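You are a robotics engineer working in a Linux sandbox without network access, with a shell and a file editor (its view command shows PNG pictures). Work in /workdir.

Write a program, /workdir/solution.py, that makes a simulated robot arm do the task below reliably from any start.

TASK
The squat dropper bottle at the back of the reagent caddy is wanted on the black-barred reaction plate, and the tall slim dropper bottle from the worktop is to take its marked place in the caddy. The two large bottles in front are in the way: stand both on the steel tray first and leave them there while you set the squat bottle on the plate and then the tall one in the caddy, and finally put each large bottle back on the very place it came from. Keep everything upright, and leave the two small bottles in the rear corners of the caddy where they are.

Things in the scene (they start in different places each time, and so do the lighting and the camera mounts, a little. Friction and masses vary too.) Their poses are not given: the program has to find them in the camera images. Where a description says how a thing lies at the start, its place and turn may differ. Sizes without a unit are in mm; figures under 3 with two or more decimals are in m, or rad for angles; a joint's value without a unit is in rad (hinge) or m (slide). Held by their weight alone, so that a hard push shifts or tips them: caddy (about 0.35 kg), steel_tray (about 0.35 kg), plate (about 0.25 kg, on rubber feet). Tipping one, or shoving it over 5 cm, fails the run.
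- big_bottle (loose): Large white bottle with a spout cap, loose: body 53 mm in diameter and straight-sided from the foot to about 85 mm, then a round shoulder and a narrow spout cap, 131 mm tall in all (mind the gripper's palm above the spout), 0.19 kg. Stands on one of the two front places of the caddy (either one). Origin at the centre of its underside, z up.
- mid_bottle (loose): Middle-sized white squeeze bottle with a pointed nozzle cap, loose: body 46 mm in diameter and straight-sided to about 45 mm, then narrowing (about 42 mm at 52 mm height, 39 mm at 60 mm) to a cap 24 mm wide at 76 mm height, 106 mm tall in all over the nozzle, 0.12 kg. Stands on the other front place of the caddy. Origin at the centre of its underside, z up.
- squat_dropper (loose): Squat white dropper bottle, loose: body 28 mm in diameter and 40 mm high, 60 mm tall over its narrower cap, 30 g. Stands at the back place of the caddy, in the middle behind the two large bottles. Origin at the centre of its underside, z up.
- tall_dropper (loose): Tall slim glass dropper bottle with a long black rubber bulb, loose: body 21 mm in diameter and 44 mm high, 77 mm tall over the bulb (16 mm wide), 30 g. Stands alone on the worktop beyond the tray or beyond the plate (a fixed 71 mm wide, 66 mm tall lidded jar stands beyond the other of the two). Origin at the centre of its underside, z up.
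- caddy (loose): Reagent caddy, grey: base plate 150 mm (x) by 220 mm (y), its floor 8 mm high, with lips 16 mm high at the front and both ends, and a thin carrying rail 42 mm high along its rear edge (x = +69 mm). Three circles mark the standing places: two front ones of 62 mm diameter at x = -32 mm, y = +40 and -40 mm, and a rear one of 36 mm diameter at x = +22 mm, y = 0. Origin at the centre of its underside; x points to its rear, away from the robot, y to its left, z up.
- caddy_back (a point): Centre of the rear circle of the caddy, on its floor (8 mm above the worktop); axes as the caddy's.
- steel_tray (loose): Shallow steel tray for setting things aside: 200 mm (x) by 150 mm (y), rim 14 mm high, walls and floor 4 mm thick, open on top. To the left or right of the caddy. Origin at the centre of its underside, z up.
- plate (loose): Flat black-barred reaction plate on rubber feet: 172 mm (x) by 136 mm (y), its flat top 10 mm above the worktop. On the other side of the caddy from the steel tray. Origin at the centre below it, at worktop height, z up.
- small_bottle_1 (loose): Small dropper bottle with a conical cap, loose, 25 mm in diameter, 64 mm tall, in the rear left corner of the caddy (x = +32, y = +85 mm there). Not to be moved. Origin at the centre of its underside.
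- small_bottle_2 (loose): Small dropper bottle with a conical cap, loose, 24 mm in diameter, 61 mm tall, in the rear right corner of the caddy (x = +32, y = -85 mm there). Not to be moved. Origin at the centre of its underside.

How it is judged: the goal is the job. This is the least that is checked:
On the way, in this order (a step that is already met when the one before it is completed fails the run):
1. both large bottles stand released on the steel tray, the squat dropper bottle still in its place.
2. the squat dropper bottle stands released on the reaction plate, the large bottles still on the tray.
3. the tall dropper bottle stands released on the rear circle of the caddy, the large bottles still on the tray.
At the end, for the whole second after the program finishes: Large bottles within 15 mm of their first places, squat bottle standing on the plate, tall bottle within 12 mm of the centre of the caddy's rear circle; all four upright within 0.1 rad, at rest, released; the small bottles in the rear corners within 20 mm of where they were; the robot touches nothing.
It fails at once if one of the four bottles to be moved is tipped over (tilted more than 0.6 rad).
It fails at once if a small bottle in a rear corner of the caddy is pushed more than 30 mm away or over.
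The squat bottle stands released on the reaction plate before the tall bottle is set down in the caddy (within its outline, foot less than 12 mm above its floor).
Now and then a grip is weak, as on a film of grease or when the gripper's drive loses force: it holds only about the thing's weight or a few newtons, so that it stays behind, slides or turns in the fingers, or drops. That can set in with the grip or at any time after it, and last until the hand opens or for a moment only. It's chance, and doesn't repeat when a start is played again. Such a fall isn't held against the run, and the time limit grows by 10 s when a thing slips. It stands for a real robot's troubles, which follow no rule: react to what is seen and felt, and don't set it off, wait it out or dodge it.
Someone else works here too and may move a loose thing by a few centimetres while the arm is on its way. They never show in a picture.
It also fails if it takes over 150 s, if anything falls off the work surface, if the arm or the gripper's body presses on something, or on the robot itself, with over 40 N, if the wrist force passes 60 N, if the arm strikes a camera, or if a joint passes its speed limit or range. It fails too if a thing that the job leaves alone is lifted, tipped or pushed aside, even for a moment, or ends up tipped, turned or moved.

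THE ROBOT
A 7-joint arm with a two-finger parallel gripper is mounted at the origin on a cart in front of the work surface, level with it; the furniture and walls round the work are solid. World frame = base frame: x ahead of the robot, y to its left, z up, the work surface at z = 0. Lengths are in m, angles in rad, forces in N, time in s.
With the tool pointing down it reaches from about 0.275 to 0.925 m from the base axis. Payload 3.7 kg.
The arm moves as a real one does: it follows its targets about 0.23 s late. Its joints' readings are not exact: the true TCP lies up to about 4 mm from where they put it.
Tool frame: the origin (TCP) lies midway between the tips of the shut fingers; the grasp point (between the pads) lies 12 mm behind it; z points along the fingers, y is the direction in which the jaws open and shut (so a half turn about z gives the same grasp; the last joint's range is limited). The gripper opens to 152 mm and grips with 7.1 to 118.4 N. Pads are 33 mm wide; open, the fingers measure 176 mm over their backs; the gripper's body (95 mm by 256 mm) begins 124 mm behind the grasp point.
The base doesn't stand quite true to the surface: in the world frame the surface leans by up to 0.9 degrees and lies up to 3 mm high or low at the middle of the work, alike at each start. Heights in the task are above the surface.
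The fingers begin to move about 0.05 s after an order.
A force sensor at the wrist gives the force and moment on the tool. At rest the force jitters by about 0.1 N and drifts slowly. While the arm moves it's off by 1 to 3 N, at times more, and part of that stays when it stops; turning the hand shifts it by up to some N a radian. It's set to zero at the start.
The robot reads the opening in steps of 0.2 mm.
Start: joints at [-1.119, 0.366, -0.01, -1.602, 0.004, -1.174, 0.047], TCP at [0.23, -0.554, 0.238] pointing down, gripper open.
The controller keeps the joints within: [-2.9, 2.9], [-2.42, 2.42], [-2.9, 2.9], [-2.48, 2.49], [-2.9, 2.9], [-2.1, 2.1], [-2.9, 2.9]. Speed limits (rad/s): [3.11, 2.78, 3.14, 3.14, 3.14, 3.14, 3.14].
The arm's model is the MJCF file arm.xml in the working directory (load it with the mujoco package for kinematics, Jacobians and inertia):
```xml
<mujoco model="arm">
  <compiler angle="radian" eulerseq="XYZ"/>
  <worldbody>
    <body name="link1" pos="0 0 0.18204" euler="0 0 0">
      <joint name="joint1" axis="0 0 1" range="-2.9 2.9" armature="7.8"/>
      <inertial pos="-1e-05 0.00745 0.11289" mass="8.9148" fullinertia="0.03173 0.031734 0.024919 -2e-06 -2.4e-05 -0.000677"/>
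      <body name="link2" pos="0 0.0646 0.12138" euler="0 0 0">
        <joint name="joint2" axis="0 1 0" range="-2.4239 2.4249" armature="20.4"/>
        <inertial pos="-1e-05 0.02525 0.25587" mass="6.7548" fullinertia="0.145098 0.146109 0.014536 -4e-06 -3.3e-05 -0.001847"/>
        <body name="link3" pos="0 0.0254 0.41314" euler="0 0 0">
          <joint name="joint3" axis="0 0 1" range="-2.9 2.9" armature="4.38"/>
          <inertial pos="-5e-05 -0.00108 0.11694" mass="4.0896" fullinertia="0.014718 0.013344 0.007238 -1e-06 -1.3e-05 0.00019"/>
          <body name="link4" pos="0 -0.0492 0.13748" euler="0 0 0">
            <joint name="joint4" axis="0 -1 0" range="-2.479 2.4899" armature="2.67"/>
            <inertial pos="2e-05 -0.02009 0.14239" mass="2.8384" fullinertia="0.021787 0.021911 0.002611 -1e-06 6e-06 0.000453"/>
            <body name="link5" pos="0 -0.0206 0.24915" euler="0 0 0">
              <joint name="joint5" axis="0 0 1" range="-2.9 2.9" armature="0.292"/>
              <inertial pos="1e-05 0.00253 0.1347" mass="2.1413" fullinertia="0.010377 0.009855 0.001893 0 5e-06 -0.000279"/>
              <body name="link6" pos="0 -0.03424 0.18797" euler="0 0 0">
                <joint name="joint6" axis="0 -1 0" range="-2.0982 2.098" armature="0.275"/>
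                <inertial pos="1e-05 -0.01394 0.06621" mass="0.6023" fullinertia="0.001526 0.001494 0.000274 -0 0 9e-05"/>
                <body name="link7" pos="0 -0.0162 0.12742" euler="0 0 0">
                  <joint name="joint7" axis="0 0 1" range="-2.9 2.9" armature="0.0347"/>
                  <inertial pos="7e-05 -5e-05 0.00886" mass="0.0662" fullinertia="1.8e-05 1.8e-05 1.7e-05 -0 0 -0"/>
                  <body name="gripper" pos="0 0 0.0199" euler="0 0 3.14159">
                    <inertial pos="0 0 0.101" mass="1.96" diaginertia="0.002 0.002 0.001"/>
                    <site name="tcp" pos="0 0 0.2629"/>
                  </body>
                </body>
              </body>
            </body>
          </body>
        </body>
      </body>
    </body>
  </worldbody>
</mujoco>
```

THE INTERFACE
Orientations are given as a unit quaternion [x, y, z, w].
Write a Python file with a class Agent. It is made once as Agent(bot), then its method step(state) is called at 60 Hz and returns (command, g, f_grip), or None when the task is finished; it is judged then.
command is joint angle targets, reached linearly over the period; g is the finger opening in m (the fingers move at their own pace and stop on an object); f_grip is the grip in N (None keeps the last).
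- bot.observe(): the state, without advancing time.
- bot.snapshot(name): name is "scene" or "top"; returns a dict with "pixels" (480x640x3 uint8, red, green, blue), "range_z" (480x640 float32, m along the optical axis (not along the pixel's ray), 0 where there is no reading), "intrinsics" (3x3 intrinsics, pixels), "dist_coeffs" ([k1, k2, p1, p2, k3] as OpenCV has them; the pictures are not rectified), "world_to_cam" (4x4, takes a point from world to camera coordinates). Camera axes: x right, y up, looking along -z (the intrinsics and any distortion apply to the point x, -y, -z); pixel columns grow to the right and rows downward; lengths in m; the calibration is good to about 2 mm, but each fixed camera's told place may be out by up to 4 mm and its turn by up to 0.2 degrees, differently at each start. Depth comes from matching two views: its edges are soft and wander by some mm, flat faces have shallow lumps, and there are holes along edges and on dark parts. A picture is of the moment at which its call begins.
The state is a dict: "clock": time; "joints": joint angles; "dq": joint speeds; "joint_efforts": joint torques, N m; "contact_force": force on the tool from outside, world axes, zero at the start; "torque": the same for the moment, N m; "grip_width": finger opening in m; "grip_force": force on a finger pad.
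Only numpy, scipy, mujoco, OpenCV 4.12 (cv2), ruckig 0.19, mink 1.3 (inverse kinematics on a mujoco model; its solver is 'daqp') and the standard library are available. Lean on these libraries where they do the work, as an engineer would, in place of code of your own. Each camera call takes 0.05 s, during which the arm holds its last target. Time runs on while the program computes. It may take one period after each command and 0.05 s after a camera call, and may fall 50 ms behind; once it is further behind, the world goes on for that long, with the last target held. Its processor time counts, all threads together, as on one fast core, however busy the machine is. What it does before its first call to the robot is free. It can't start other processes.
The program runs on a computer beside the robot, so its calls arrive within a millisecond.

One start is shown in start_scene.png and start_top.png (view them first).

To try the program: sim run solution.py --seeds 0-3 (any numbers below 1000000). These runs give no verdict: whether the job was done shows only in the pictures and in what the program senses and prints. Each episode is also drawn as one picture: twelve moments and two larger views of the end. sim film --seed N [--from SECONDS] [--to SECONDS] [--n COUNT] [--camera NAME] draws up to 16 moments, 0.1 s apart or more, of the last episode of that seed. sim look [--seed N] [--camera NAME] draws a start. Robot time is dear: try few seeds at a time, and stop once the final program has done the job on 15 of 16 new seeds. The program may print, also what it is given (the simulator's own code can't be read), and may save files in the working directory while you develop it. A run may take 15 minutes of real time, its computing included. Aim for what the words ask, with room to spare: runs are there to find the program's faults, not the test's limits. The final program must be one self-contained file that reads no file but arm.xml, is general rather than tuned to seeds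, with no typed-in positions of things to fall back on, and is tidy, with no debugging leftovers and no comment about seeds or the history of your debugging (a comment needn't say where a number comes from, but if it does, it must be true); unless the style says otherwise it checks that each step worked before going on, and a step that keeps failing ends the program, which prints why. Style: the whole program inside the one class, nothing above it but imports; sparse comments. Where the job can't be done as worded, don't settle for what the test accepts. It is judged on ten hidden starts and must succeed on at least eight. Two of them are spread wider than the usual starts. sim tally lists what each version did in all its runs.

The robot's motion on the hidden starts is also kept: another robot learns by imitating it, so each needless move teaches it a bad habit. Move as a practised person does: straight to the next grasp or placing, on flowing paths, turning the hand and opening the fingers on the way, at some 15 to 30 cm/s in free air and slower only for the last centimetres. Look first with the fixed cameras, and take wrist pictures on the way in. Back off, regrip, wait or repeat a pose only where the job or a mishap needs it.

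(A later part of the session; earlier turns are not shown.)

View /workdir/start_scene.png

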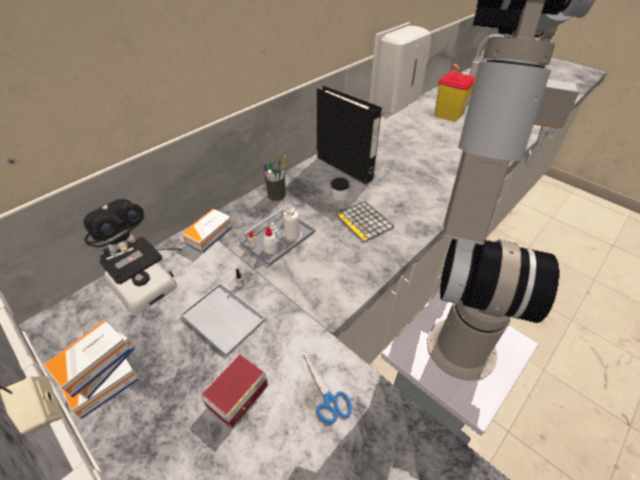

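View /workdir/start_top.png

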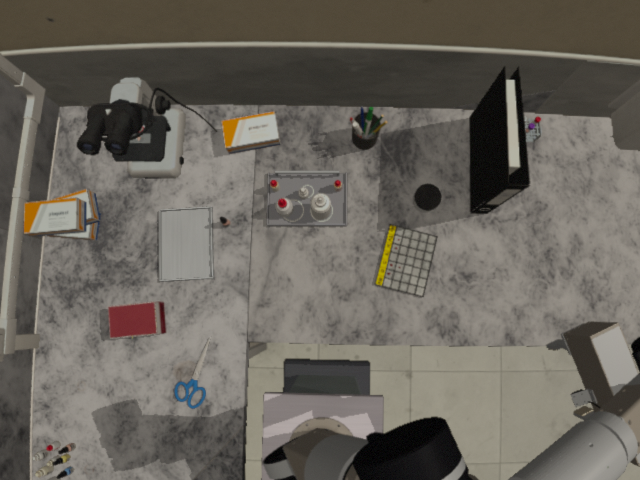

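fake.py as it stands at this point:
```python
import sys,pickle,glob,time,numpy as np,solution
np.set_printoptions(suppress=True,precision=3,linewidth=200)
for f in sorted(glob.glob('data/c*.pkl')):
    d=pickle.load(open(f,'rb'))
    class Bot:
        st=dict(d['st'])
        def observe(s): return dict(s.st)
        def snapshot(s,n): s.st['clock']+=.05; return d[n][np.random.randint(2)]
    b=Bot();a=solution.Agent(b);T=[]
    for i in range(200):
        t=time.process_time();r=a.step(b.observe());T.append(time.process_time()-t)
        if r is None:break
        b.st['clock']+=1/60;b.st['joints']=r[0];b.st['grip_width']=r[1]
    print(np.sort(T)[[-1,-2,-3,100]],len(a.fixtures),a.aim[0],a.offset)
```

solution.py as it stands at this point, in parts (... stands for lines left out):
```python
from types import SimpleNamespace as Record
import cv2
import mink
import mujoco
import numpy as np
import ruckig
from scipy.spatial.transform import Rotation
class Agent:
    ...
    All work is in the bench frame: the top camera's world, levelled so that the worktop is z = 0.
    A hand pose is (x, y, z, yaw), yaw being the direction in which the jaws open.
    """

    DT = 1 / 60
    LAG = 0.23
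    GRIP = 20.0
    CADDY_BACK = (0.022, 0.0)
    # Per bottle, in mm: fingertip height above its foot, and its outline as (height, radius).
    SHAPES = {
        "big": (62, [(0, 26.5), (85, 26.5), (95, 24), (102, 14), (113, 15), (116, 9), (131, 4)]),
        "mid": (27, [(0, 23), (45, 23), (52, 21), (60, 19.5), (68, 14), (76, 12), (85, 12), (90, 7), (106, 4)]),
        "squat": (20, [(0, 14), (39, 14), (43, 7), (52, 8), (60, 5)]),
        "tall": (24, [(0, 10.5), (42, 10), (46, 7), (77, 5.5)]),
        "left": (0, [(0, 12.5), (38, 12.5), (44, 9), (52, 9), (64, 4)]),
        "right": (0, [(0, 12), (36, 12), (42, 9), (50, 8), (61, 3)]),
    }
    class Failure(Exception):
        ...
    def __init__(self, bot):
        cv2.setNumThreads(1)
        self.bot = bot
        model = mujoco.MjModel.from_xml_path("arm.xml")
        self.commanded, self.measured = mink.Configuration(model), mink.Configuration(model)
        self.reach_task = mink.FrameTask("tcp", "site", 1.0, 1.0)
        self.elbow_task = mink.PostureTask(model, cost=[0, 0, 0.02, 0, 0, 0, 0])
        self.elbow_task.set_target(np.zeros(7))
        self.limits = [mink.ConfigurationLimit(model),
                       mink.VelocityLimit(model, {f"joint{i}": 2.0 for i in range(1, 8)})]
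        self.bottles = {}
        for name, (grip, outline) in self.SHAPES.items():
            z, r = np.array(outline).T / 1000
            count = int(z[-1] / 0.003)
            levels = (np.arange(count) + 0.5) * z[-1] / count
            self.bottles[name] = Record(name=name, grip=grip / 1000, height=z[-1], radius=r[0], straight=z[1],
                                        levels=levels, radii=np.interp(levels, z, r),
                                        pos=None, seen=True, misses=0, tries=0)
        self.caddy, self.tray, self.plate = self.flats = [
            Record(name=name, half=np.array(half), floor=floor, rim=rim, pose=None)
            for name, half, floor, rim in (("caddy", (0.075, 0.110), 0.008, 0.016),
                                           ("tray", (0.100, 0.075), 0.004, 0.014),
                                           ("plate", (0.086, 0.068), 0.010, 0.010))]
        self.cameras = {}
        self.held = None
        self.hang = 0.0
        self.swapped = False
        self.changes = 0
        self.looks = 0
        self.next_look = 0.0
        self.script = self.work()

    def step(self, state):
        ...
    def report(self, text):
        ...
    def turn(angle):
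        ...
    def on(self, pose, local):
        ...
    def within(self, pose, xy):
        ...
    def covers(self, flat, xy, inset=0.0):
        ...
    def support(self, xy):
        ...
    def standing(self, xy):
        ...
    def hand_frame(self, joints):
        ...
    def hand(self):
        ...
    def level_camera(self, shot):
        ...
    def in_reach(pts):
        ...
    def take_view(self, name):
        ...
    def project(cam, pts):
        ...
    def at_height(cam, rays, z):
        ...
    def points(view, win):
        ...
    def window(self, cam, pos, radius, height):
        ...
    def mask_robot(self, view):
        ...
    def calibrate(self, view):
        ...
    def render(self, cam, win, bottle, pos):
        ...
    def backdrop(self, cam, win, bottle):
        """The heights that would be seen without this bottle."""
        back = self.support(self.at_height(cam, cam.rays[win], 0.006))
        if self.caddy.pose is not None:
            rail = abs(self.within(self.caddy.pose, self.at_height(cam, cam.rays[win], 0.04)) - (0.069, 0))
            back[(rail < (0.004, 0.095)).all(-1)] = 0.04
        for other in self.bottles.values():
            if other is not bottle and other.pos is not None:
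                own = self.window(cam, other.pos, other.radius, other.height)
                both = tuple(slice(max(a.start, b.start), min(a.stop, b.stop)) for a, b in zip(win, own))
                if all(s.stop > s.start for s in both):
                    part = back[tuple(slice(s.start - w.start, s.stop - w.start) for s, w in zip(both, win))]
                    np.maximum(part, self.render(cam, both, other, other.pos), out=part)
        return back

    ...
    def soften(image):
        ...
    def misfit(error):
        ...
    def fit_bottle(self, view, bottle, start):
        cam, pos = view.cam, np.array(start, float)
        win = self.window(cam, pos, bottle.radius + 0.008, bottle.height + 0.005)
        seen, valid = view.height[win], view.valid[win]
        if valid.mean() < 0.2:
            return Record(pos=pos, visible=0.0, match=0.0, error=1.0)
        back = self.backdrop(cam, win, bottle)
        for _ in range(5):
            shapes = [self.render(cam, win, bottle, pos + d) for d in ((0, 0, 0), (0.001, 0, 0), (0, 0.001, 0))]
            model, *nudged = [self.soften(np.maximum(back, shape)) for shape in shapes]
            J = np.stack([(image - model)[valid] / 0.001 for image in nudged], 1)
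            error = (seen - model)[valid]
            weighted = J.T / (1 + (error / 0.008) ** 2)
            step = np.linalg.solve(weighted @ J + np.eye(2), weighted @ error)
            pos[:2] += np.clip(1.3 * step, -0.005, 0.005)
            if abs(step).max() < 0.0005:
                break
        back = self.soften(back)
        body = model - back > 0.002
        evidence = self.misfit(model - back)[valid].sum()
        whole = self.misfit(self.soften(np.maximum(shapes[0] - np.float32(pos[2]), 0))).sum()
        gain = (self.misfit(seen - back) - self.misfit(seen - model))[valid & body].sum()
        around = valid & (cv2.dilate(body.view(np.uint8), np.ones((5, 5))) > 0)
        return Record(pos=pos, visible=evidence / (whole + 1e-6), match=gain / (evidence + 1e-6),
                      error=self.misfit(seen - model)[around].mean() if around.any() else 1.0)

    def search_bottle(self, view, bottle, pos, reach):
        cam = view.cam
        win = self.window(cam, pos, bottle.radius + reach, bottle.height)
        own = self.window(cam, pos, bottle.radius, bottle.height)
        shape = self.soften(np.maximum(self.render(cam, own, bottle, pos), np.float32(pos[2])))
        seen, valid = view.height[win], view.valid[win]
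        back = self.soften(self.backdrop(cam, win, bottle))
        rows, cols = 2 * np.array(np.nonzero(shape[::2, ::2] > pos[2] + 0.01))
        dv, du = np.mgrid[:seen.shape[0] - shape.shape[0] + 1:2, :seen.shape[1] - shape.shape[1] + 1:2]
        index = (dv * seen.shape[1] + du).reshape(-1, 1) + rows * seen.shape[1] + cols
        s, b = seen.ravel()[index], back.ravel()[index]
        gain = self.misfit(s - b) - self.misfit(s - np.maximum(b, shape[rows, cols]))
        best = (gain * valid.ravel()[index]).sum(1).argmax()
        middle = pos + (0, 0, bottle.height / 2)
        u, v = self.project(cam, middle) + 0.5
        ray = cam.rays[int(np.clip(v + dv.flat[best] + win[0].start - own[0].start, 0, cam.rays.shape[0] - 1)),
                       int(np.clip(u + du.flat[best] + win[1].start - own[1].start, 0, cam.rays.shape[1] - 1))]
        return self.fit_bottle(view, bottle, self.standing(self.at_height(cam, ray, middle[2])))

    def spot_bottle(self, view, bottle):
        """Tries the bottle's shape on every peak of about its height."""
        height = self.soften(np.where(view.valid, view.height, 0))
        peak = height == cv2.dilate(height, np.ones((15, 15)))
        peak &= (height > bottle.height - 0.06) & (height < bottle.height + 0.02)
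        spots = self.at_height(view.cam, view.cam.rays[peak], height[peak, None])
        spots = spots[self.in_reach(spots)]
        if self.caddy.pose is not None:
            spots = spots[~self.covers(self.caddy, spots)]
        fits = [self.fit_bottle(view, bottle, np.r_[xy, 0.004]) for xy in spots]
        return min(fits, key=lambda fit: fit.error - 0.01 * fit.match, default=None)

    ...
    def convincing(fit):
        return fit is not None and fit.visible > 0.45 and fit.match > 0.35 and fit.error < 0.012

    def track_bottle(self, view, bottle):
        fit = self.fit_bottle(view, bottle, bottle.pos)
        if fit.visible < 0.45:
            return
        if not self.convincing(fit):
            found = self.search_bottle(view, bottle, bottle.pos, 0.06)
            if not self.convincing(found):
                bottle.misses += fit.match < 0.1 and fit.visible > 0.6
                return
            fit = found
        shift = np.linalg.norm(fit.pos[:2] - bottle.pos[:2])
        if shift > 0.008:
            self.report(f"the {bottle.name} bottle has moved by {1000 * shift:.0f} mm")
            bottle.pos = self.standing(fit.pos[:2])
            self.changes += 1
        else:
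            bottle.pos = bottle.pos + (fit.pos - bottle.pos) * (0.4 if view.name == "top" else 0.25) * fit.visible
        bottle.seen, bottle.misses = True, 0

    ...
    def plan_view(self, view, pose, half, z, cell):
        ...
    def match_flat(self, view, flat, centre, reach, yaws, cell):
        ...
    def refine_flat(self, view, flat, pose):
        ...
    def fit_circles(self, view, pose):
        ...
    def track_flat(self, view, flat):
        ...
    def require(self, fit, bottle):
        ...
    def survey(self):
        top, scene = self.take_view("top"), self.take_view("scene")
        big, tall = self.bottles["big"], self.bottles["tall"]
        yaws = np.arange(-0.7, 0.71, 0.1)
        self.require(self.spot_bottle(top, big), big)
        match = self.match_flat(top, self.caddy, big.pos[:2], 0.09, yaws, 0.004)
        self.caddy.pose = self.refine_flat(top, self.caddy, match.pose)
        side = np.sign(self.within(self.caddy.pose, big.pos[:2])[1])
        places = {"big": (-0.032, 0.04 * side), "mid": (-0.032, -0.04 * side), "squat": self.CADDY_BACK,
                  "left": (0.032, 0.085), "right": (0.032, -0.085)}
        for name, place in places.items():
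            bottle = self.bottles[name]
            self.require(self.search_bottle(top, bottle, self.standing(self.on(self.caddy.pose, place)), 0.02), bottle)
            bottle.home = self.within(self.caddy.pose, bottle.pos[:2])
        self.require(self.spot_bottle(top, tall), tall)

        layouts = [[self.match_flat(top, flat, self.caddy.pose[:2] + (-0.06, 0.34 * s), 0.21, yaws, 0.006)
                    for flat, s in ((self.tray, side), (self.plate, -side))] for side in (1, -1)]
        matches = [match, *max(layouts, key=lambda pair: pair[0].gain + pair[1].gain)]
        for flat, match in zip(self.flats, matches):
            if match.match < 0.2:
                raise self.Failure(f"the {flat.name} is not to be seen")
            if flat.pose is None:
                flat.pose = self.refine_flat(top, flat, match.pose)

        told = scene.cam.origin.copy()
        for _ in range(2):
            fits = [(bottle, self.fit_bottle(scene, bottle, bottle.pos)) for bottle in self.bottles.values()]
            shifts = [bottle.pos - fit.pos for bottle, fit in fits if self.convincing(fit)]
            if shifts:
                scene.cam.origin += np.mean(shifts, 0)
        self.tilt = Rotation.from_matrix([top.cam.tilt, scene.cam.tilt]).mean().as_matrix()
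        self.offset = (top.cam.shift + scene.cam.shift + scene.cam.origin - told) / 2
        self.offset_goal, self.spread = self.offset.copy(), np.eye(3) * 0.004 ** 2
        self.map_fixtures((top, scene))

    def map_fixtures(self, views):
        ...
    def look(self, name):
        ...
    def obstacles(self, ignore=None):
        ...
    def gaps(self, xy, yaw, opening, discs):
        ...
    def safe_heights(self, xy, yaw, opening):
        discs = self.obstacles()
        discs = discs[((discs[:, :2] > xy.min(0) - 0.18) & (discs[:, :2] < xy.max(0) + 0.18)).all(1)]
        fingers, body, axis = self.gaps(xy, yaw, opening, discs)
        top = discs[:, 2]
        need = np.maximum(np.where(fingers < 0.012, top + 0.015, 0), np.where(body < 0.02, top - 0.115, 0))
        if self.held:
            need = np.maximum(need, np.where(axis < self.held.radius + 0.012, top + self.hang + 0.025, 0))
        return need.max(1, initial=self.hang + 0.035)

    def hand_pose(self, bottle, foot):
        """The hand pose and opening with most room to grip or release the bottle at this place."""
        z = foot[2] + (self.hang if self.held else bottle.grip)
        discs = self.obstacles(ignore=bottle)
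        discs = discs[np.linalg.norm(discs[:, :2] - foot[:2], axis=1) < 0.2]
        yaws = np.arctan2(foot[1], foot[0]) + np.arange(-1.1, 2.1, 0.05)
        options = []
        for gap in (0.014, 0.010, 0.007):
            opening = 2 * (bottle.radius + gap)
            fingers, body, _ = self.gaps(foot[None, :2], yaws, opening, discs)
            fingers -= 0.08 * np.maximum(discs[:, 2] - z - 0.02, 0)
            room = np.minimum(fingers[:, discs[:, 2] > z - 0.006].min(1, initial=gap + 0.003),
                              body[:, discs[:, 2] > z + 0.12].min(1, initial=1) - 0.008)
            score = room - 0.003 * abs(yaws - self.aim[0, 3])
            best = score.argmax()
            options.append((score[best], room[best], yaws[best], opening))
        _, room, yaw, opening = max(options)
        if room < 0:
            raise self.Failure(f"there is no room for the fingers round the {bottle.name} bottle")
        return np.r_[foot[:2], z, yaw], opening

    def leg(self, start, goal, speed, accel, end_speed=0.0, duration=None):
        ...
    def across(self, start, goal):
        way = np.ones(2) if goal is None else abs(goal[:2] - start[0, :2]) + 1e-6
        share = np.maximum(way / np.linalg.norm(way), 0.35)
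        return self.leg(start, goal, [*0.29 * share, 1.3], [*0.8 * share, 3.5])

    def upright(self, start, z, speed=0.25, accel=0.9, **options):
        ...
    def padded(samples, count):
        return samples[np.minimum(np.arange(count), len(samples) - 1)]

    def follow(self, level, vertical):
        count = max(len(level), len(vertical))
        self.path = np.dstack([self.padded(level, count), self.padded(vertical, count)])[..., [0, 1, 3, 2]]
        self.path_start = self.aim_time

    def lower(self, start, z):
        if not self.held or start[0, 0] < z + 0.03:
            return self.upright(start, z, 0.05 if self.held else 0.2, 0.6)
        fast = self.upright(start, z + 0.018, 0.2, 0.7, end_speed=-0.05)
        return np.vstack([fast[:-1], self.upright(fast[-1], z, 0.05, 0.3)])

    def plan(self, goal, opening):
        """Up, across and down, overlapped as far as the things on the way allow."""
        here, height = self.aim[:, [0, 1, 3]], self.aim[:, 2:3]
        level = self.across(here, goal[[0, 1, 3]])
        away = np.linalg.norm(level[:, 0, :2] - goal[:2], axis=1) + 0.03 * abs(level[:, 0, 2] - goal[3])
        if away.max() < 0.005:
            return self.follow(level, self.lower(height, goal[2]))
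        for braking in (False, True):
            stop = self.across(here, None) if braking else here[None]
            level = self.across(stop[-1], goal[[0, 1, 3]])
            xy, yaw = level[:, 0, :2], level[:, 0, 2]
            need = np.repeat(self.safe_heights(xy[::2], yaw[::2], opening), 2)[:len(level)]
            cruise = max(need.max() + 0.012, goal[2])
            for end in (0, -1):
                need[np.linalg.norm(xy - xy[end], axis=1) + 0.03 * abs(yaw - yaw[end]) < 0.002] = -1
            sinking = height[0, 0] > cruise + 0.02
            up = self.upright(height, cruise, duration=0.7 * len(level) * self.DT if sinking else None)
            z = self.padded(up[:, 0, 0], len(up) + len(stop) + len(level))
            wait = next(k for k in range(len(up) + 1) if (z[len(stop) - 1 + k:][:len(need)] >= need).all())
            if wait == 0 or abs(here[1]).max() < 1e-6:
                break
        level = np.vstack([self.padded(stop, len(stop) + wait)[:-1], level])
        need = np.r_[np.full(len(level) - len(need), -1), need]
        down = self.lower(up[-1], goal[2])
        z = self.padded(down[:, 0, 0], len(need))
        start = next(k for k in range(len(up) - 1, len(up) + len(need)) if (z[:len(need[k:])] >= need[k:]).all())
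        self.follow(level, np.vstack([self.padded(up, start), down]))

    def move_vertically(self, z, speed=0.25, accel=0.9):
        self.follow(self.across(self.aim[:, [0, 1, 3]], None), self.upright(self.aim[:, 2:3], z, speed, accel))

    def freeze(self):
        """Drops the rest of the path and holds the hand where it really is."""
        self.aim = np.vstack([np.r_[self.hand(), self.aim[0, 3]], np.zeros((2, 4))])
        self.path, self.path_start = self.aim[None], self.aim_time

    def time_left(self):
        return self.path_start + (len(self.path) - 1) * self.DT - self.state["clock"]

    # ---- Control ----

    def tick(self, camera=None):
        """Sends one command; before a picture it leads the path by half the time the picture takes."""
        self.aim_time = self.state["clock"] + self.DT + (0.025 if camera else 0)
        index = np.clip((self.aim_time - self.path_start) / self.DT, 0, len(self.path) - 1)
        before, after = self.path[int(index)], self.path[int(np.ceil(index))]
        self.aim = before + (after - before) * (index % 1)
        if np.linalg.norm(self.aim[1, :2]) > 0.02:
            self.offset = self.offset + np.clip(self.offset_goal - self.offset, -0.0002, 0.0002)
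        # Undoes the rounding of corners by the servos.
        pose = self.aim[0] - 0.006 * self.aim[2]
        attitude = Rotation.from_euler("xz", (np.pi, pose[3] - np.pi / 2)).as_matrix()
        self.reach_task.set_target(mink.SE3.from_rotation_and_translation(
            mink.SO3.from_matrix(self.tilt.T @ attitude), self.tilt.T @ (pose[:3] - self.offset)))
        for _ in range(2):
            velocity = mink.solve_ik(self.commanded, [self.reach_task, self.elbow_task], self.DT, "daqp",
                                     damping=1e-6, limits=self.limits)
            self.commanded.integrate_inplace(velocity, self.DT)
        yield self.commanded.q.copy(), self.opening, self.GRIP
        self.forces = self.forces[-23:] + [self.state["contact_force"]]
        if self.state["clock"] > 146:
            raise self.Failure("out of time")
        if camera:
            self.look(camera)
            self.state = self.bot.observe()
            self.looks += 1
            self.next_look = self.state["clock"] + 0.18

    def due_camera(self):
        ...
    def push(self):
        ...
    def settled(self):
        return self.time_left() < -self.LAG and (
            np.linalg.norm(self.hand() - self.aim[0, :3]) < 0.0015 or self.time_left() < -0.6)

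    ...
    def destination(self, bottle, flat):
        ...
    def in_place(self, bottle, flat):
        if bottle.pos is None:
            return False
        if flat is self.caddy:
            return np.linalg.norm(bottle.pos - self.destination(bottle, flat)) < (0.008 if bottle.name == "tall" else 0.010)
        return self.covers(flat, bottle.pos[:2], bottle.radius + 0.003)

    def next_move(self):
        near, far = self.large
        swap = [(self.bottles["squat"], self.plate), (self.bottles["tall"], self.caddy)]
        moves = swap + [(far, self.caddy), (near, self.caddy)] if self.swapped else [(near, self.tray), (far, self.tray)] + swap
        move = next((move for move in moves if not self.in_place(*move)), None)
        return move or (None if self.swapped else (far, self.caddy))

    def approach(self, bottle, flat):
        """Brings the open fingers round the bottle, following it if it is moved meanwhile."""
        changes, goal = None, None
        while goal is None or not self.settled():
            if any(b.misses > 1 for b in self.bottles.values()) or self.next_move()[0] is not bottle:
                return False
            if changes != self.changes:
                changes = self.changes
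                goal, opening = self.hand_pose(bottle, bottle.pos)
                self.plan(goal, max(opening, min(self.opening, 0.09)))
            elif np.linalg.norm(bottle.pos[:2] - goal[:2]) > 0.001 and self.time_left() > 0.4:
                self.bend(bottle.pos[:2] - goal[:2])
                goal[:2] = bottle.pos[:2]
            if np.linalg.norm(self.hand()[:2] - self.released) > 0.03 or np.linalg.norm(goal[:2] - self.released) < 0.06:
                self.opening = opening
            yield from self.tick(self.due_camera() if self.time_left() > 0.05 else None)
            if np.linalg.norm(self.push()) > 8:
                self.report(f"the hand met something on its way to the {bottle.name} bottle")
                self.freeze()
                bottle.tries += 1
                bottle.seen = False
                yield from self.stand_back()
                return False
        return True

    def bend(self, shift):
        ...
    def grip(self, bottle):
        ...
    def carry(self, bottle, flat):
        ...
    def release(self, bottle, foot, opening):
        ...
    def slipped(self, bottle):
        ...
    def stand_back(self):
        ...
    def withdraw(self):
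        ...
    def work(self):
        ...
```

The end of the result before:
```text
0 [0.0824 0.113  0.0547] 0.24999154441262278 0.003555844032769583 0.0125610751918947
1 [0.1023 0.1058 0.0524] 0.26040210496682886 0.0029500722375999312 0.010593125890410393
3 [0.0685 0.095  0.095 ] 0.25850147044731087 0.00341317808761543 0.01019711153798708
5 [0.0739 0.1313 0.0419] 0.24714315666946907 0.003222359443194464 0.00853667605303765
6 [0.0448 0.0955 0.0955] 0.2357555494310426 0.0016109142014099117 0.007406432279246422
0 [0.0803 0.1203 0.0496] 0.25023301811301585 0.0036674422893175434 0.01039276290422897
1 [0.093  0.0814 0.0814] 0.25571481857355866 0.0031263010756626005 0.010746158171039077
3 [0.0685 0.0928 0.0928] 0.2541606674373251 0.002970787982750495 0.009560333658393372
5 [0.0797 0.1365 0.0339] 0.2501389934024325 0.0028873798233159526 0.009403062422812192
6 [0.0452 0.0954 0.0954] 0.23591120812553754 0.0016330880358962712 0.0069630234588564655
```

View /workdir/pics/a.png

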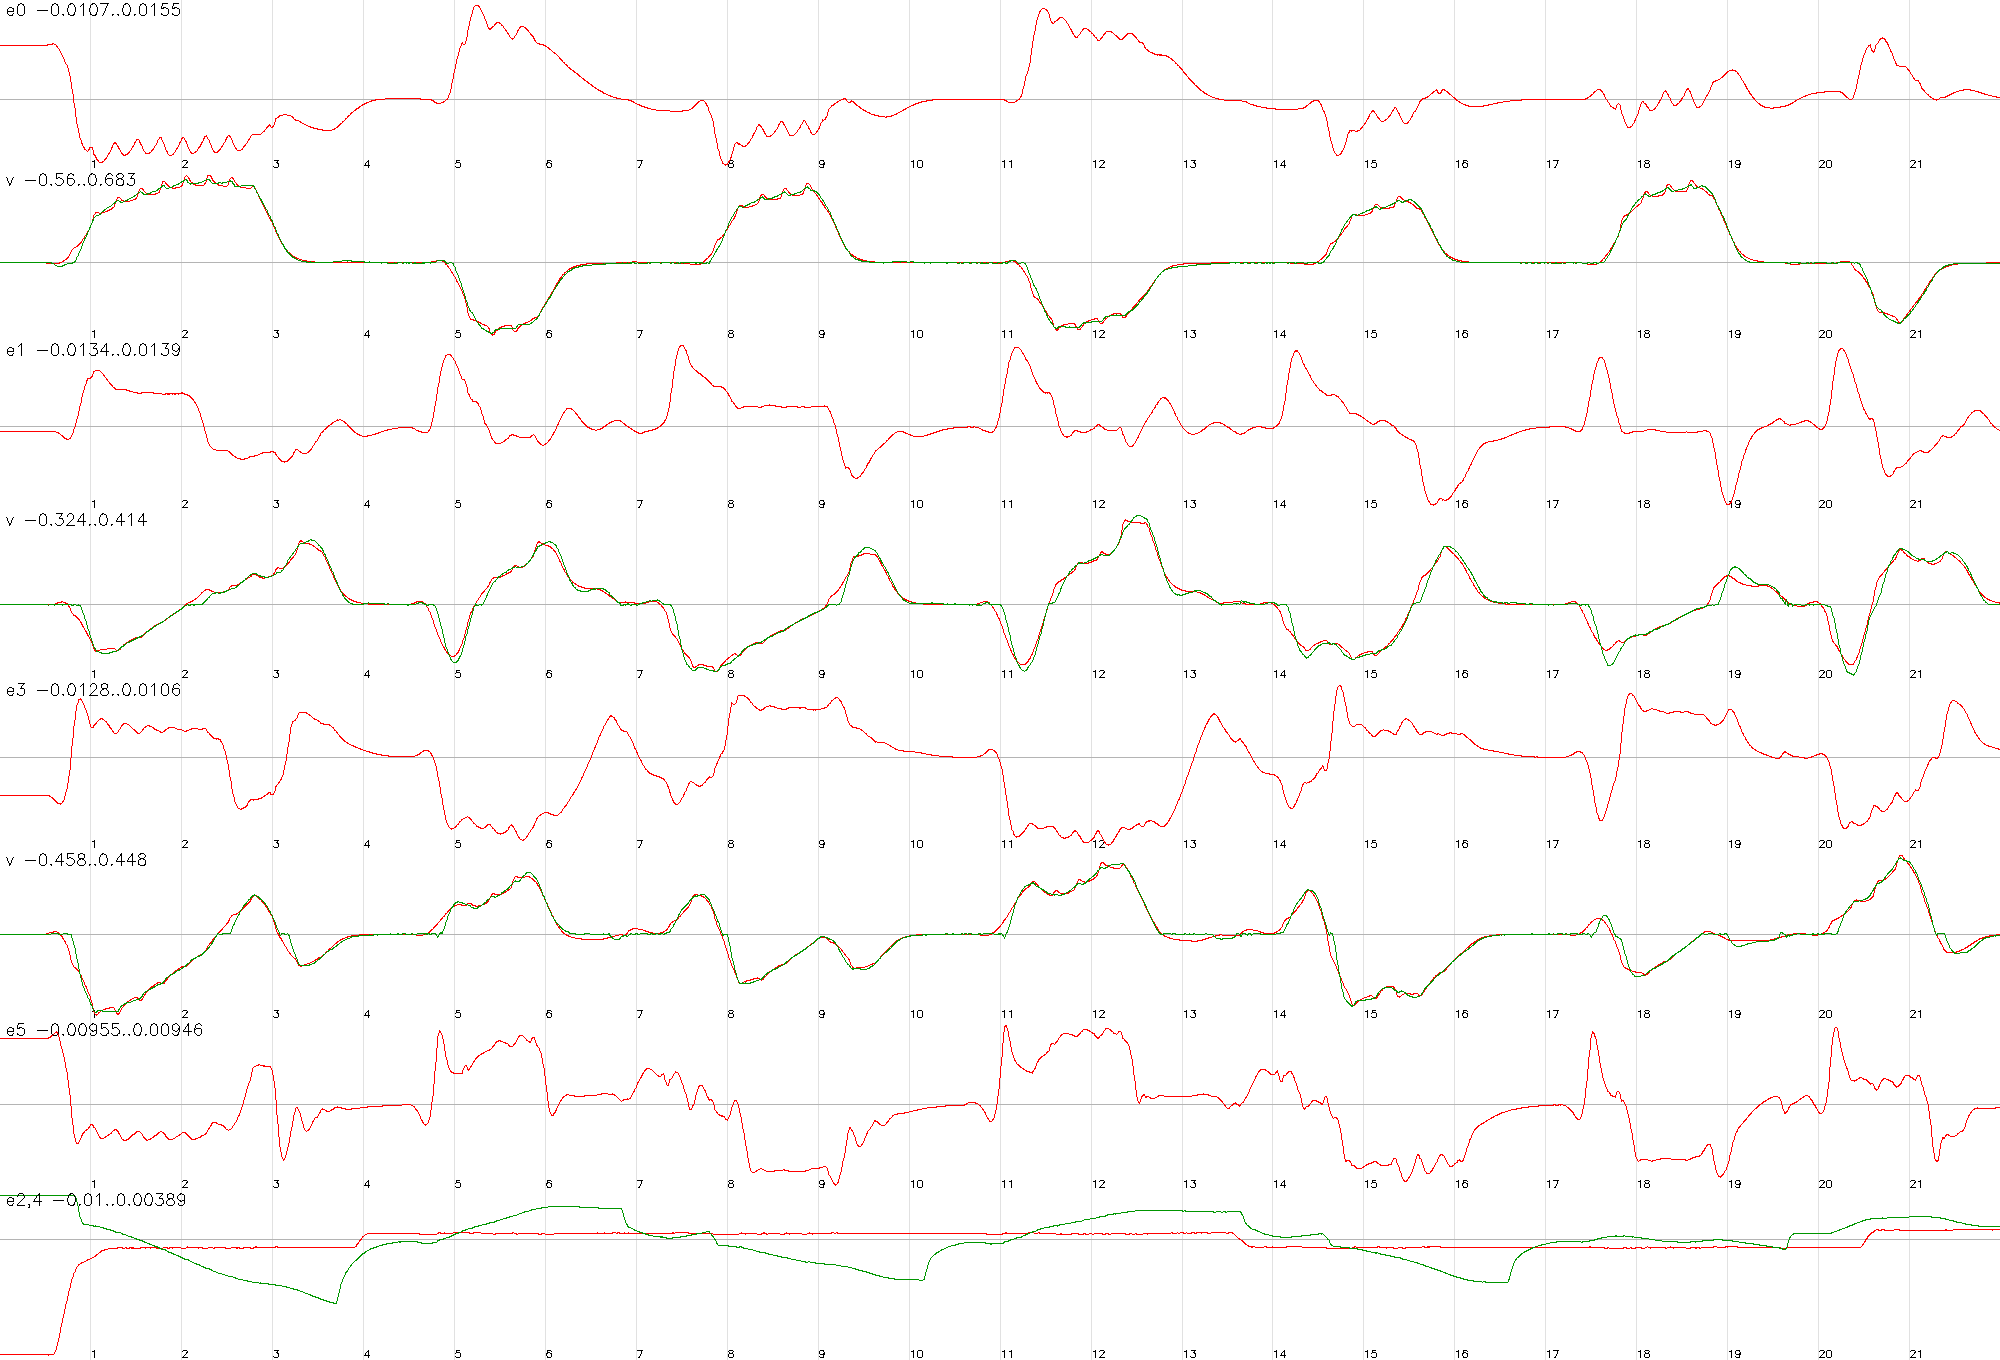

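```bash
cd /workdir; python - <<'E'
s=open('solution.py').read()
def rep(a,b):
    global s
    assert s.count(a)==1,(s.count(a),a); s=s.replace(a,b)
def between(a,b,new):
    global s
    i=s.index(a);j=s.index(b,i) if b else len(s);s=s[:i]+new+s[j:]
rep("    CADDY_BACK =","    STICTION = np.array([0.0045, 0.004, 0, 0.005, 0, 0.004, 0.002])\n    CADDY_BACK =")
rep("visible=0.0, match=0.0, error=1.0)","visible=0.0, absent=0.0, match=0.0, error=1.0)")
between("        evidence = self.misfit(model - back)","    def search_bottle",'''        evidence = self.misfit(model - back) * valid
        whole = self.misfit(self.soften(np.maximum(shapes[0] - np.float32(pos[2]), 0))).sum() + 1e-6
        gain = (self.misfit(seen - back) - self.misfit(seen - model))[valid & body].sum()
        around = valid & (cv2.dilate(body.view(np.uint8), np.ones((5, 5))) > 0)
        return Record(pos=pos, visible=evidence[seen < model + 0.03].sum() / whole,
                      absent=evidence[seen < (model + back) / 2].sum() / whole, match=gain / (evidence.sum() + 1e-6),
                      error=self.misfit(seen - model)[around].mean() if around.any() else 1.0)

''')
rep('''        if self.caddy.pose is not None:
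            spots = spots[~self.covers(self.caddy, spots)]
        fits = [self.fit_bottle(view, bottle, np.r_[xy, 0.004]) for xy in spots]
''','''        for other in self.bottles.values():
            if other.pos is not None:
                spots = spots[np.linalg.norm(spots - other.pos[:2], axis=1) > other.radius + 0.005]
        if outside:
            spots = spots[~self.covers(outside, spots)]
        fits = [self.fit_bottle(view, bottle, self.standing(xy)) for xy in spots]
''')
rep("def spot_bottle(self, view, bottle):","def spot_bottle(self, view, bottle, outside=None):")
rep("self.spot_bottle(top, tall)","self.spot_bottle(top, tall, outside=self.caddy)")
rep("        self.caddy.pose = self.refine_flat(top, self.caddy, match.pose)\n","        self.caddy.pose = self.refine_flat(top, self.caddy, match.pose)\n")
rep("fit.match > 0.35 and fit.error < 0.012","fit.match > 0.35 and fit.error < 0.009")
between("        if fit.visible < 0.45:\n            return","        shift = np.linalg.norm(fit.pos",'''        if not self.convincing(fit):
            if fit.absent < 0.25:
                return
            found = self.search_bottle(view, bottle, bottle.pos, 0.06)
            if not self.convincing(found):
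                bottle.misses += fit.absent > 0.55
                return
            fit = found
''')
rep("if shift > 0.008:","if shift > 0.010:")
rep("initial=gap + 0.003","initial=gap + 0.002")
rep("room - 0.003 *","room - 0.004 *")
rep("        return self.leg(start, goal, [*0.29 * share, 1.3], [*0.8 * share, 3.5])","        return self.leg(start, goal, [*(0.24 if self.held else 0.29) * share, 1.3], [*0.8 * share, 3.5])")
between("    def lower(self","    def plan(self",'''    def lower(self, start, z):
        """A held bottle goes down slowly at the end, and on past its place until it is felt to touch."""
        legs = [start[None]]
        if not self.held:
            return self.upright(start, z, 0.2, 0.6)
        for above, speed, end_speed in ((0.018 + self.doubt, 0.2, 0.05), (0.004, 0.05, 0.015), (-0.008, 0.015, 0)):
            if legs[-1][-1, 0, 0] > z + above + 0.008 or not end_speed:
                legs.append(self.upright(legs[-1][-1], z + above, speed, 0.7, end_speed=-end_speed)[1:])
        return np.vstack(legs)

''')
rep("top + self.hang + 0.025, 0))","top + self.hang + self.doubt + 0.025, 0))")
rep("initial=self.hang + 0.035)","initial=self.hang + self.doubt + 0.035)")
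rep("        self.hang = 0.0\n","        self.hang = 0.0\n        self.doubt = 0.0\n")
between("    def move_vertically","    def time_left",'''    def halt(self, coast=0.0):
        """Drops the rest of the path and stops where the hand really is, or `coast` seconds further on."""
        tcp, axes = self.hand_frame(self.state["joints"] + coast * self.state["dq"])
        yaw = np.arctan2(-axes[1, 1], -axes[0, 1])
        yaw += 2 * np.pi * np.rint((self.aim[0, 3] - yaw) / (2 * np.pi))
        self.aim = np.vstack([np.r_[tcp, yaw], np.zeros((2, 4))])
        self.path, self.path_start = self.aim[None], self.aim_time

''')
rep('''        self.aim_time = self.state["clock"] + self.DT + (0.025 if camera else 0)
''','''        last_time, last_joints = self.aim_time, self.commanded.q
        self.aim_time = self.state["clock"] + self.DT + (0.025 if camera else 0)
''')
rep('''        # Undoes the rounding of corners by the servos.
        pose = self.aim[0] - 0.006 * self.aim[2]
''','''        pose = self.aim[0]
''')
rep('''        yield self.commanded.q.copy(), self.opening, self.GRIP
''','''        speeds = (self.commanded.q - last_joints) / max(self.aim_time - last_time, self.DT)
        yield self.commanded.q + self.STICTION * np.tanh(speeds / 0.02), self.opening, self.GRIP
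''')
rep("< 0.0015 or self.time_left() < -0.6)","< 0.003 or self.time_left() < -0.7)")
rep('(0.008 if bottle.name == "tall" else 0.010)','(0.009 if bottle.name == "tall" else 0.012)')
between("    def approach(",None,'''    def missing(self):
        return [bottle for bottle in self.bottles.values() if bottle.pos is None or bottle.misses > 1]

    def approach(self, bottle):
        """Brings the open fingers round the bottle, following it if it is moved meanwhile."""
        changes, goal, start = None, None, self.hand()[:2]
        while goal is None or not self.settled():
            move = self.next_move()
            if self.missing() or move is None or move[0] is not bottle:
                return False
            if changes != self.changes:
                changes = self.changes
                goal, opening = self.hand_pose(bottle, bottle.pos)
                self.plan(goal, max(opening, min(self.opening, 0.085)))
            elif np.linalg.norm(bottle.pos[:2] - goal[:2]) > 0.001 and self.time_left() > 0.4:
                self.bend(bottle.pos[:2] - goal[:2])
                goal[:2] = bottle.pos[:2]
            if np.linalg.norm(self.hand()[:2] - start) > 0.03 or np.linalg.norm(goal[:2] - start) < 0.06:
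                self.opening = opening
            yield from self.tick(self.due_camera() if self.time_left() > 0.05 else None)
            if np.linalg.norm(self.push()) > 8:
                self.report(f"the hand met something on its way to the {bottle.name} bottle")
                self.halt()
                bottle.tries += 1
                yield from self.stand_back()
                return False
        return True

    def bend(self, shift):
        """Eases the rest of the path sideways."""
        ticks = np.arange(len(self.path)) - (self.aim_time - self.path_start) / self.DT
        u = np.clip(ticks / min(ticks[-1], 20), 0, 1)
        self.path[:, 0, :2] += np.outer(u * u * (3 - 2 * u), shift)

    def firm(self):
        return self.state["grip_force"] > 0.7 * self.GRIP

    def grip(self, bottle):
        opening, firm_ticks = self.opening, 0
        deadline = self.state["clock"] + 1.0
        while firm_ticks < 3 and self.state["clock"] < deadline:
            self.opening = max(self.opening - 0.08 * self.DT, 0)
            yield from self.tick()
            firm_ticks = firm_ticks + 1 if self.firm() else 0
        self.width = self.state["grip_width"]
        around = abs(self.width - 2 * bottle.radius) < 0.004
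        if not (around and self.firm()):
            self.report(f"{'weak' if around else 'missed'} grip on the {bottle.name} bottle")
            yield from self.release(bottle, bottle.pos, max(opening, self.width + 0.01))
            if not around:
                yield from self.stand_back()
            return False
        self.opening = 0.0
        tcp, axes = self.hand_frame(self.state["joints"])
        self.off_centre = np.clip((bottle.pos - tcp) @ axes[:, 0], -0.01, 0.01)
        self.held, self.hang, self.source, bottle.pos = bottle, tcp[2] - bottle.pos[2], bottle.pos, None
        return True

    def carry(self, bottle, place, fussy=True):
        """Takes the held bottle to `place()` and releases it there; False if the grip gives way first."""
        changes, weak_ticks = None, 0
        while True:
            if changes != self.changes:
                changes, foot = self.changes, place()
                goal, opening = self.hand_pose(bottle, foot)
                goal[:2] -= self.off_centre * self.turn(goal[3] - np.pi / 2)[:, 0]
                self.plan(goal, self.width)
            under_way = np.linalg.norm(self.hand()[:2] - self.source[:2]) > 0.02 and self.time_left() > 1.5
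            yield from self.tick(self.due_camera() if fussy and under_way else None)
            tcp, push = self.hand(), self.push()
            height = tcp[2] - goal[2]
            arriving = np.linalg.norm(tcp[:2] - goal[:2]) < 0.007 and self.aim[1, 2] <= 0 and height < 0.03 + self.doubt
            weak_ticks = 0 if self.firm() else weak_ticks + 1
            if abs(self.state["grip_width"] - self.width) > 0.002 or fussy and weak_ticks > 8 and not arriving:
                return False
            if arriving and (push[2] > (2.5 if height < 0.005 else 4) or height < -0.005) or self.time_left() < -0.7:
                break
            if np.linalg.norm(push) > 15 and np.linalg.norm(tcp[:2] - self.source[:2]) > 0.01:
                return False
        self.report(f"the {bottle.name} bottle is down; dz {1000 * height:.1f} {push.round(1)}")
        self.halt()
        yield from self.release(bottle, foot, opening)
        return True

    def release(self, bottle, foot, opening):
        deadline = self.state["clock"] + 0.8
        self.opening = opening
        while self.state["grip_width"] < opening - 0.008 and self.state["clock"] < deadline:
            yield from self.tick()
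        self.held, self.hang, self.doubt = None, 0.0, 0.0
        bottle.pos, bottle.seen = foot, False

    def free_place(self, bottle, near):
        """The nearest level place with room for the bottle and the fingers."""
        spots = near + np.mgrid[-10:11, -10:11].reshape(2, -1).T * 0.012
        discs = self.obstacles()
        discs = discs[np.linalg.norm(discs[:, :2] - near, axis=1) < 0.25]
        room = self.gaps(spots, np.zeros(len(spots)), 0, discs)[2] - np.where(discs[:, 2] > 0.02, 0.025, 0.008)
        spots = np.vstack([spots[(room.min(1, initial=1) > bottle.radius) & (spots[:, 0] > 0.38)], self.source[:2]])
        return self.standing(spots[np.linalg.norm(spots - near, axis=1).argmin()])

    def rescue(self, bottle):
        """After a slip: lets go of a bottle that stayed behind, sets down one that is still held."""
        self.report(f"the {bottle.name} bottle is slipping")
        tcp, wide = self.hand(), 2 * bottle.radius + 0.02
        self.halt(coast=0.12)
        if tcp[2] - self.source[2] < bottle.straight + 0.018 and np.linalg.norm(tcp[:2] - self.source[:2]) < 0.012 \\
                and self.state["grip_width"] < self.width - 0.002:
            yield from self.release(bottle, self.source, wide)
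            while self.time_left() > -0.4:
                yield from self.tick("scene" if self.time_left() < -0.25 else None)
            return
        for _ in range(3):
            widths = []
            while len(widths) < 6 or np.ptp(widths[-6:]) > 0.0005:
                widths.append(self.state["grip_width"])
                yield from self.tick()
            self.width = widths[-1]
            if self.width < 0.004:
                break
            if self.width < 2 * bottle.radius - 0.003:
                self.hang, self.doubt = bottle.straight, bottle.height - bottle.straight - 0.015
            foot = self.free_place(bottle, self.aim[0, :2])
            if (yield from self.carry(bottle, lambda: foot, fussy=False)):
                return
            self.halt(coast=0.12)
        self.report(f"the {bottle.name} bottle has dropped")
        yield from self.release(bottle, None, wide)

    def rise(self, camera=False):
        self.follow(self.across(self.aim[:, [0, 1, 3]], None), self.upright(self.aim[:, 2:3], 0.19))
        while self.time_left() > -self.LAG:
            yield from self.tick(self.due_camera() if self.time_left() < 0.3 else None)

    def stand_back(self):
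        """Draws the arm in, out of the cameras' way, and finds all the bottles again."""
        bearing = np.arctan2(self.aim[0, 1], self.aim[0, 0]) - 0.3
        self.plan(np.r_[0.32 * self.turn(bearing)[:, 0], 0.2, bearing], self.opening, blind=True)
        while self.time_left() > -self.LAG:
            yield from self.tick()
        for camera in ("top", "scene", "top"):
            yield from self.tick(camera)
        lost = self.missing()
        for bottle in lost:
            bottle.pos = None
        for bottle in lost:
            fit = self.spot_bottle(self.look("top"), bottle)
            if not self.convincing(fit):
                raise self.Failure(f"the {bottle.name} bottle is not to be seen standing anywhere")
            bottle.pos, bottle.seen, bottle.misses = self.standing(fit.pos[:2]), True, 0
            self.report(f"found the {bottle.name} bottle again")
        self.state = self.bot.observe()

    def work(self):
        self.survey()
        self.state = self.bot.observe()
        self.commanded.update(self.state["joints"])
        self.aim, self.aim_time = np.zeros((3, 4)), self.state["clock"]
        self.halt()
        self.opening, self.forces = self.state["grip_width"], [self.state["contact_force"]]
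        self.large = sorted((self.bottles["big"], self.bottles["mid"]),
                            key=lambda bottle: np.linalg.norm(bottle.pos[:2] - self.tray.pose[:2]))
        self.large[0].slot, self.large[1].slot = (-0.047, 0), (0.047, 0)
        while True:
            if self.missing():
                yield from self.stand_back()
            move = self.next_move()
            if move is None:
                yield from self.rise()
            else:
                bottle, flat = move
                if bottle.tries > 7:
                    raise self.Failure(f"the {bottle.name} bottle could not be put on the {flat.name}")
                if not (yield from self.approach(bottle)):
                    continue
            unseen = [b for b in self.bottles.values() if not b.seen and (move is None or b is not bottle)]
            if unseen:
                yield from self.stand_back()
                if not all(b.seen for b in unseen):
                    raise self.Failure(f"cannot confirm that the {unseen[0].name} bottle stands where it was put")
            elif move is None:
                if not self.missing() and self.next_move() is None:
                    return self.report("done")
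            else:
                yield from self.transfer(bottle, flat)

    def transfer(self, bottle, flat):
        if bottle in self.large:
            self.swapped |= flat is self.caddy
            if flat is self.tray and not bottle.tries and self.in_place(bottle, self.caddy):
                bottle.home = self.within(self.caddy.pose, bottle.pos[:2])
        bottle.tries += 1
        if (yield from self.grip(bottle)):
            if (yield from self.carry(bottle, lambda: self.destination(bottle, flat))):
                self.report(f"the {bottle.name} bottle is on the {flat.name}")
            else:
                yield from self.rescue(bottle)
''')
rep("def plan(self, goal, opening):","def plan(self, goal, opening, blind=False):")
rep("            cruise = max(need.max()","            need = np.maximum(need, 0.16 * blind)\n            cruise = max(need.max()")
rep("def rise(self, camera=False):","def rise(self):")
open('solution.py','w').write(s)
E
python fake.py | head -3; python mkdev.py; rm data/run*; sim run dev.py --seeds 10-13
```

```text
[0.481 0.049 0.049 0.   ] 1806 [0.646 0.004 0.035 1.207] [ 0.003  0.006 -0.007]
[0.472 0.048 0.048 0.   ] 1782 [ 0.545 -0.078  0.07   0.359] [-0.002 -0.001 -0.004]
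[0.437 0.046 0.046 0.   ] 1725 [0.522 0.007 0.07  0.262] [-0.004  0.006 -0.006]
seed 10: ran (43.33 s, 0.97 s of it while the program computed)
  peaks (forces smoothed over 0.04 s; joint_speed as a share of its limit): {'wrist_N': 22.59, 'joint_speed': 0.56}
  printed:
      6.8 s  the mid bottle is down; dz 1.2 [-1.9  0.8 17.6]
      7.0 s  the mid bottle is on the tray
     12.9 s  the big bottle is down; dz 1.0 [-0.9  3.6 16.1]
     13.1 s  the big bottle is on the tray
     19.0 s  the squat bottle is down; dz -1.6 [-0.5  0.3  6.3]
     19.2 s  the squat bottle is on the plate
     22.4 s  the tall bottle is slipping
     24.1 s  the tall bottle is down; dz -3.8 [-2.  -1.2 13.7]
     27.6 s  the tall bottle is down; dz 0.0 [-1.9  1.3 13.9]
     27.8 s  the tall bottle is on the caddy
     33.6 s  the big bottle is down; dz -0.9 [0.2 0.1 7.8]
     33.8 s  the big bottle is on the caddy
     39.9 s  the mid bottle is down; dz -1.3 [-0.1  0.4  4.6]
     40.1 s  the mid bottle is on the caddy
     41.4 s  done
    log 12439 offset [-2.1  5.7 -4.5]
seed 11: ran (47.39 s, 1.27 s of it while the program computed)
  peaks (forces smoothed over 0.04 s; joint_speed as a share of its limit): {'wrist_N': 24.97, 'joint_speed': 0.37}
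  printed:
      7.4 s  the big bottle is down; dz 0.9 [ 0.2 -3.5 17.3]
      7.6 s  the big bottle is on the tray
     15.0 s  the mid bottle is down; dz 0.9 [-1.1 -0.9  8.1]
     15.2 s  the mid bottle is on the tray
     21.4 s  the squat bottle is down; dz 0.5 [-1.   2.1 13.8]
     21.6 s  the squat bottle is on the plate
     29.1 s  the tall bottle is down; dz -0.9 [-1.8  2.2 10.3]
     29.3 s  the tall bottle is on the caddy
     36.5 s  the mid bottle is down; dz -0.3 [-1.8  1.6 16.4]
     36.7 s  the mid bottle is on the caddy
     43.8 s  the big bottle is down; dz -0.2 [-0.   0.7  4.3]
     44.0 s  the big bottle is on the caddy
     45.2 s  done
    log 67470 offset [-9.9  1.6 -6.6]
seed 12: ran (41.78 s, 1.14 s of it while the program computed)
  peaks (forces smoothed over 0.04 s; joint_speed as a share of its limit): {'wrist_N': 31.22, 'joint_speed': 0.55}
  printed:
      7.1 s  the mid bottle is down; dz 1.6 [-2.   1.7 22.9]
      7.3 s  the mid bottle is on the tray
     13.4 s  the big bottle is down; dz 0.2 [-1.6  0.5  9.9]
     13.6 s  the big bottle is on the tray
     19.1 s  the squat bottle is down; dz 1.7 [-2.1 -0.2 15.3]
     19.3 s  the squat bottle is on the plate
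     26.0 s  the tall bottle is down; dz -0.6 [-1.6  0.9  8.9]
     26.2 s  the tall bottle is on the caddy
     32.0 s  the big bottle is down; dz 0.1 [-1.   0.8  7.5]
     32.2 s  the big bottle is on the caddy
     38.3 s  the mid bottle is down; dz -0.6 [-1.5 -0.6 15.8]
     38.5 s  the mid bottle is on the caddy
     39.8 s  done
    log 3857 offset [-5.5  3.3 -4.4]
seed 13: ran (40.58 s, 1.09 s of it while the program computed)
  peaks (forces smoothed over 0.04 s; joint_speed as a share of its limit): {'wrist_N': 24.67, 'joint_speed': 0.52}; upsets: ['steel_tray was moved 32 mm at 2.1 s']
  printed:
      2.3 s  the tray has moved by 34 mm
      7.0 s  the mid bottle is down; dz 0.4 [-1.5  1.5 17.5]
      7.2 s  the mid bottle is on the tray
     13.2 s  the big bottle is down; dz -0.2 [-0.8  0.4  8.2]
     13.4 s  the big bottle is on the tray
     19.2 s  the squat bottle is down; dz 2.0 [-0.8  0.9  5.2]
     19.4 s  the squat bottle is on the plate
     24.8 s  the tall bottle is down; dz -0.1 [-2.3  0.7 13.3]
     25.0 s  the tall bottle is on the caddy
     30.7 s  the big bottle is down; dz -0.2 [-3.1 -0.3 13.1]
     30.9 s  the big bottle is on the caddy
     37.1 s  the mid bottle is down; dz 0.1 [-2.3 -0.2 17.7]
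     37.3 s  the mid bottle is on the caddy
     38.6 s  done
    log 73527 offset [-1.4  2.7 -2.8]
seed 10 drawn, picture: /workdir/pics/film_23_10.png
seed 11 drawn, picture: /workdir/pics/film_23_11.png
seed 12 drawn, picture: /workdir/pics/film_23_12.png
seed 13 drawn, picture: /workdir/pics/film_23_13.png
4 run
```

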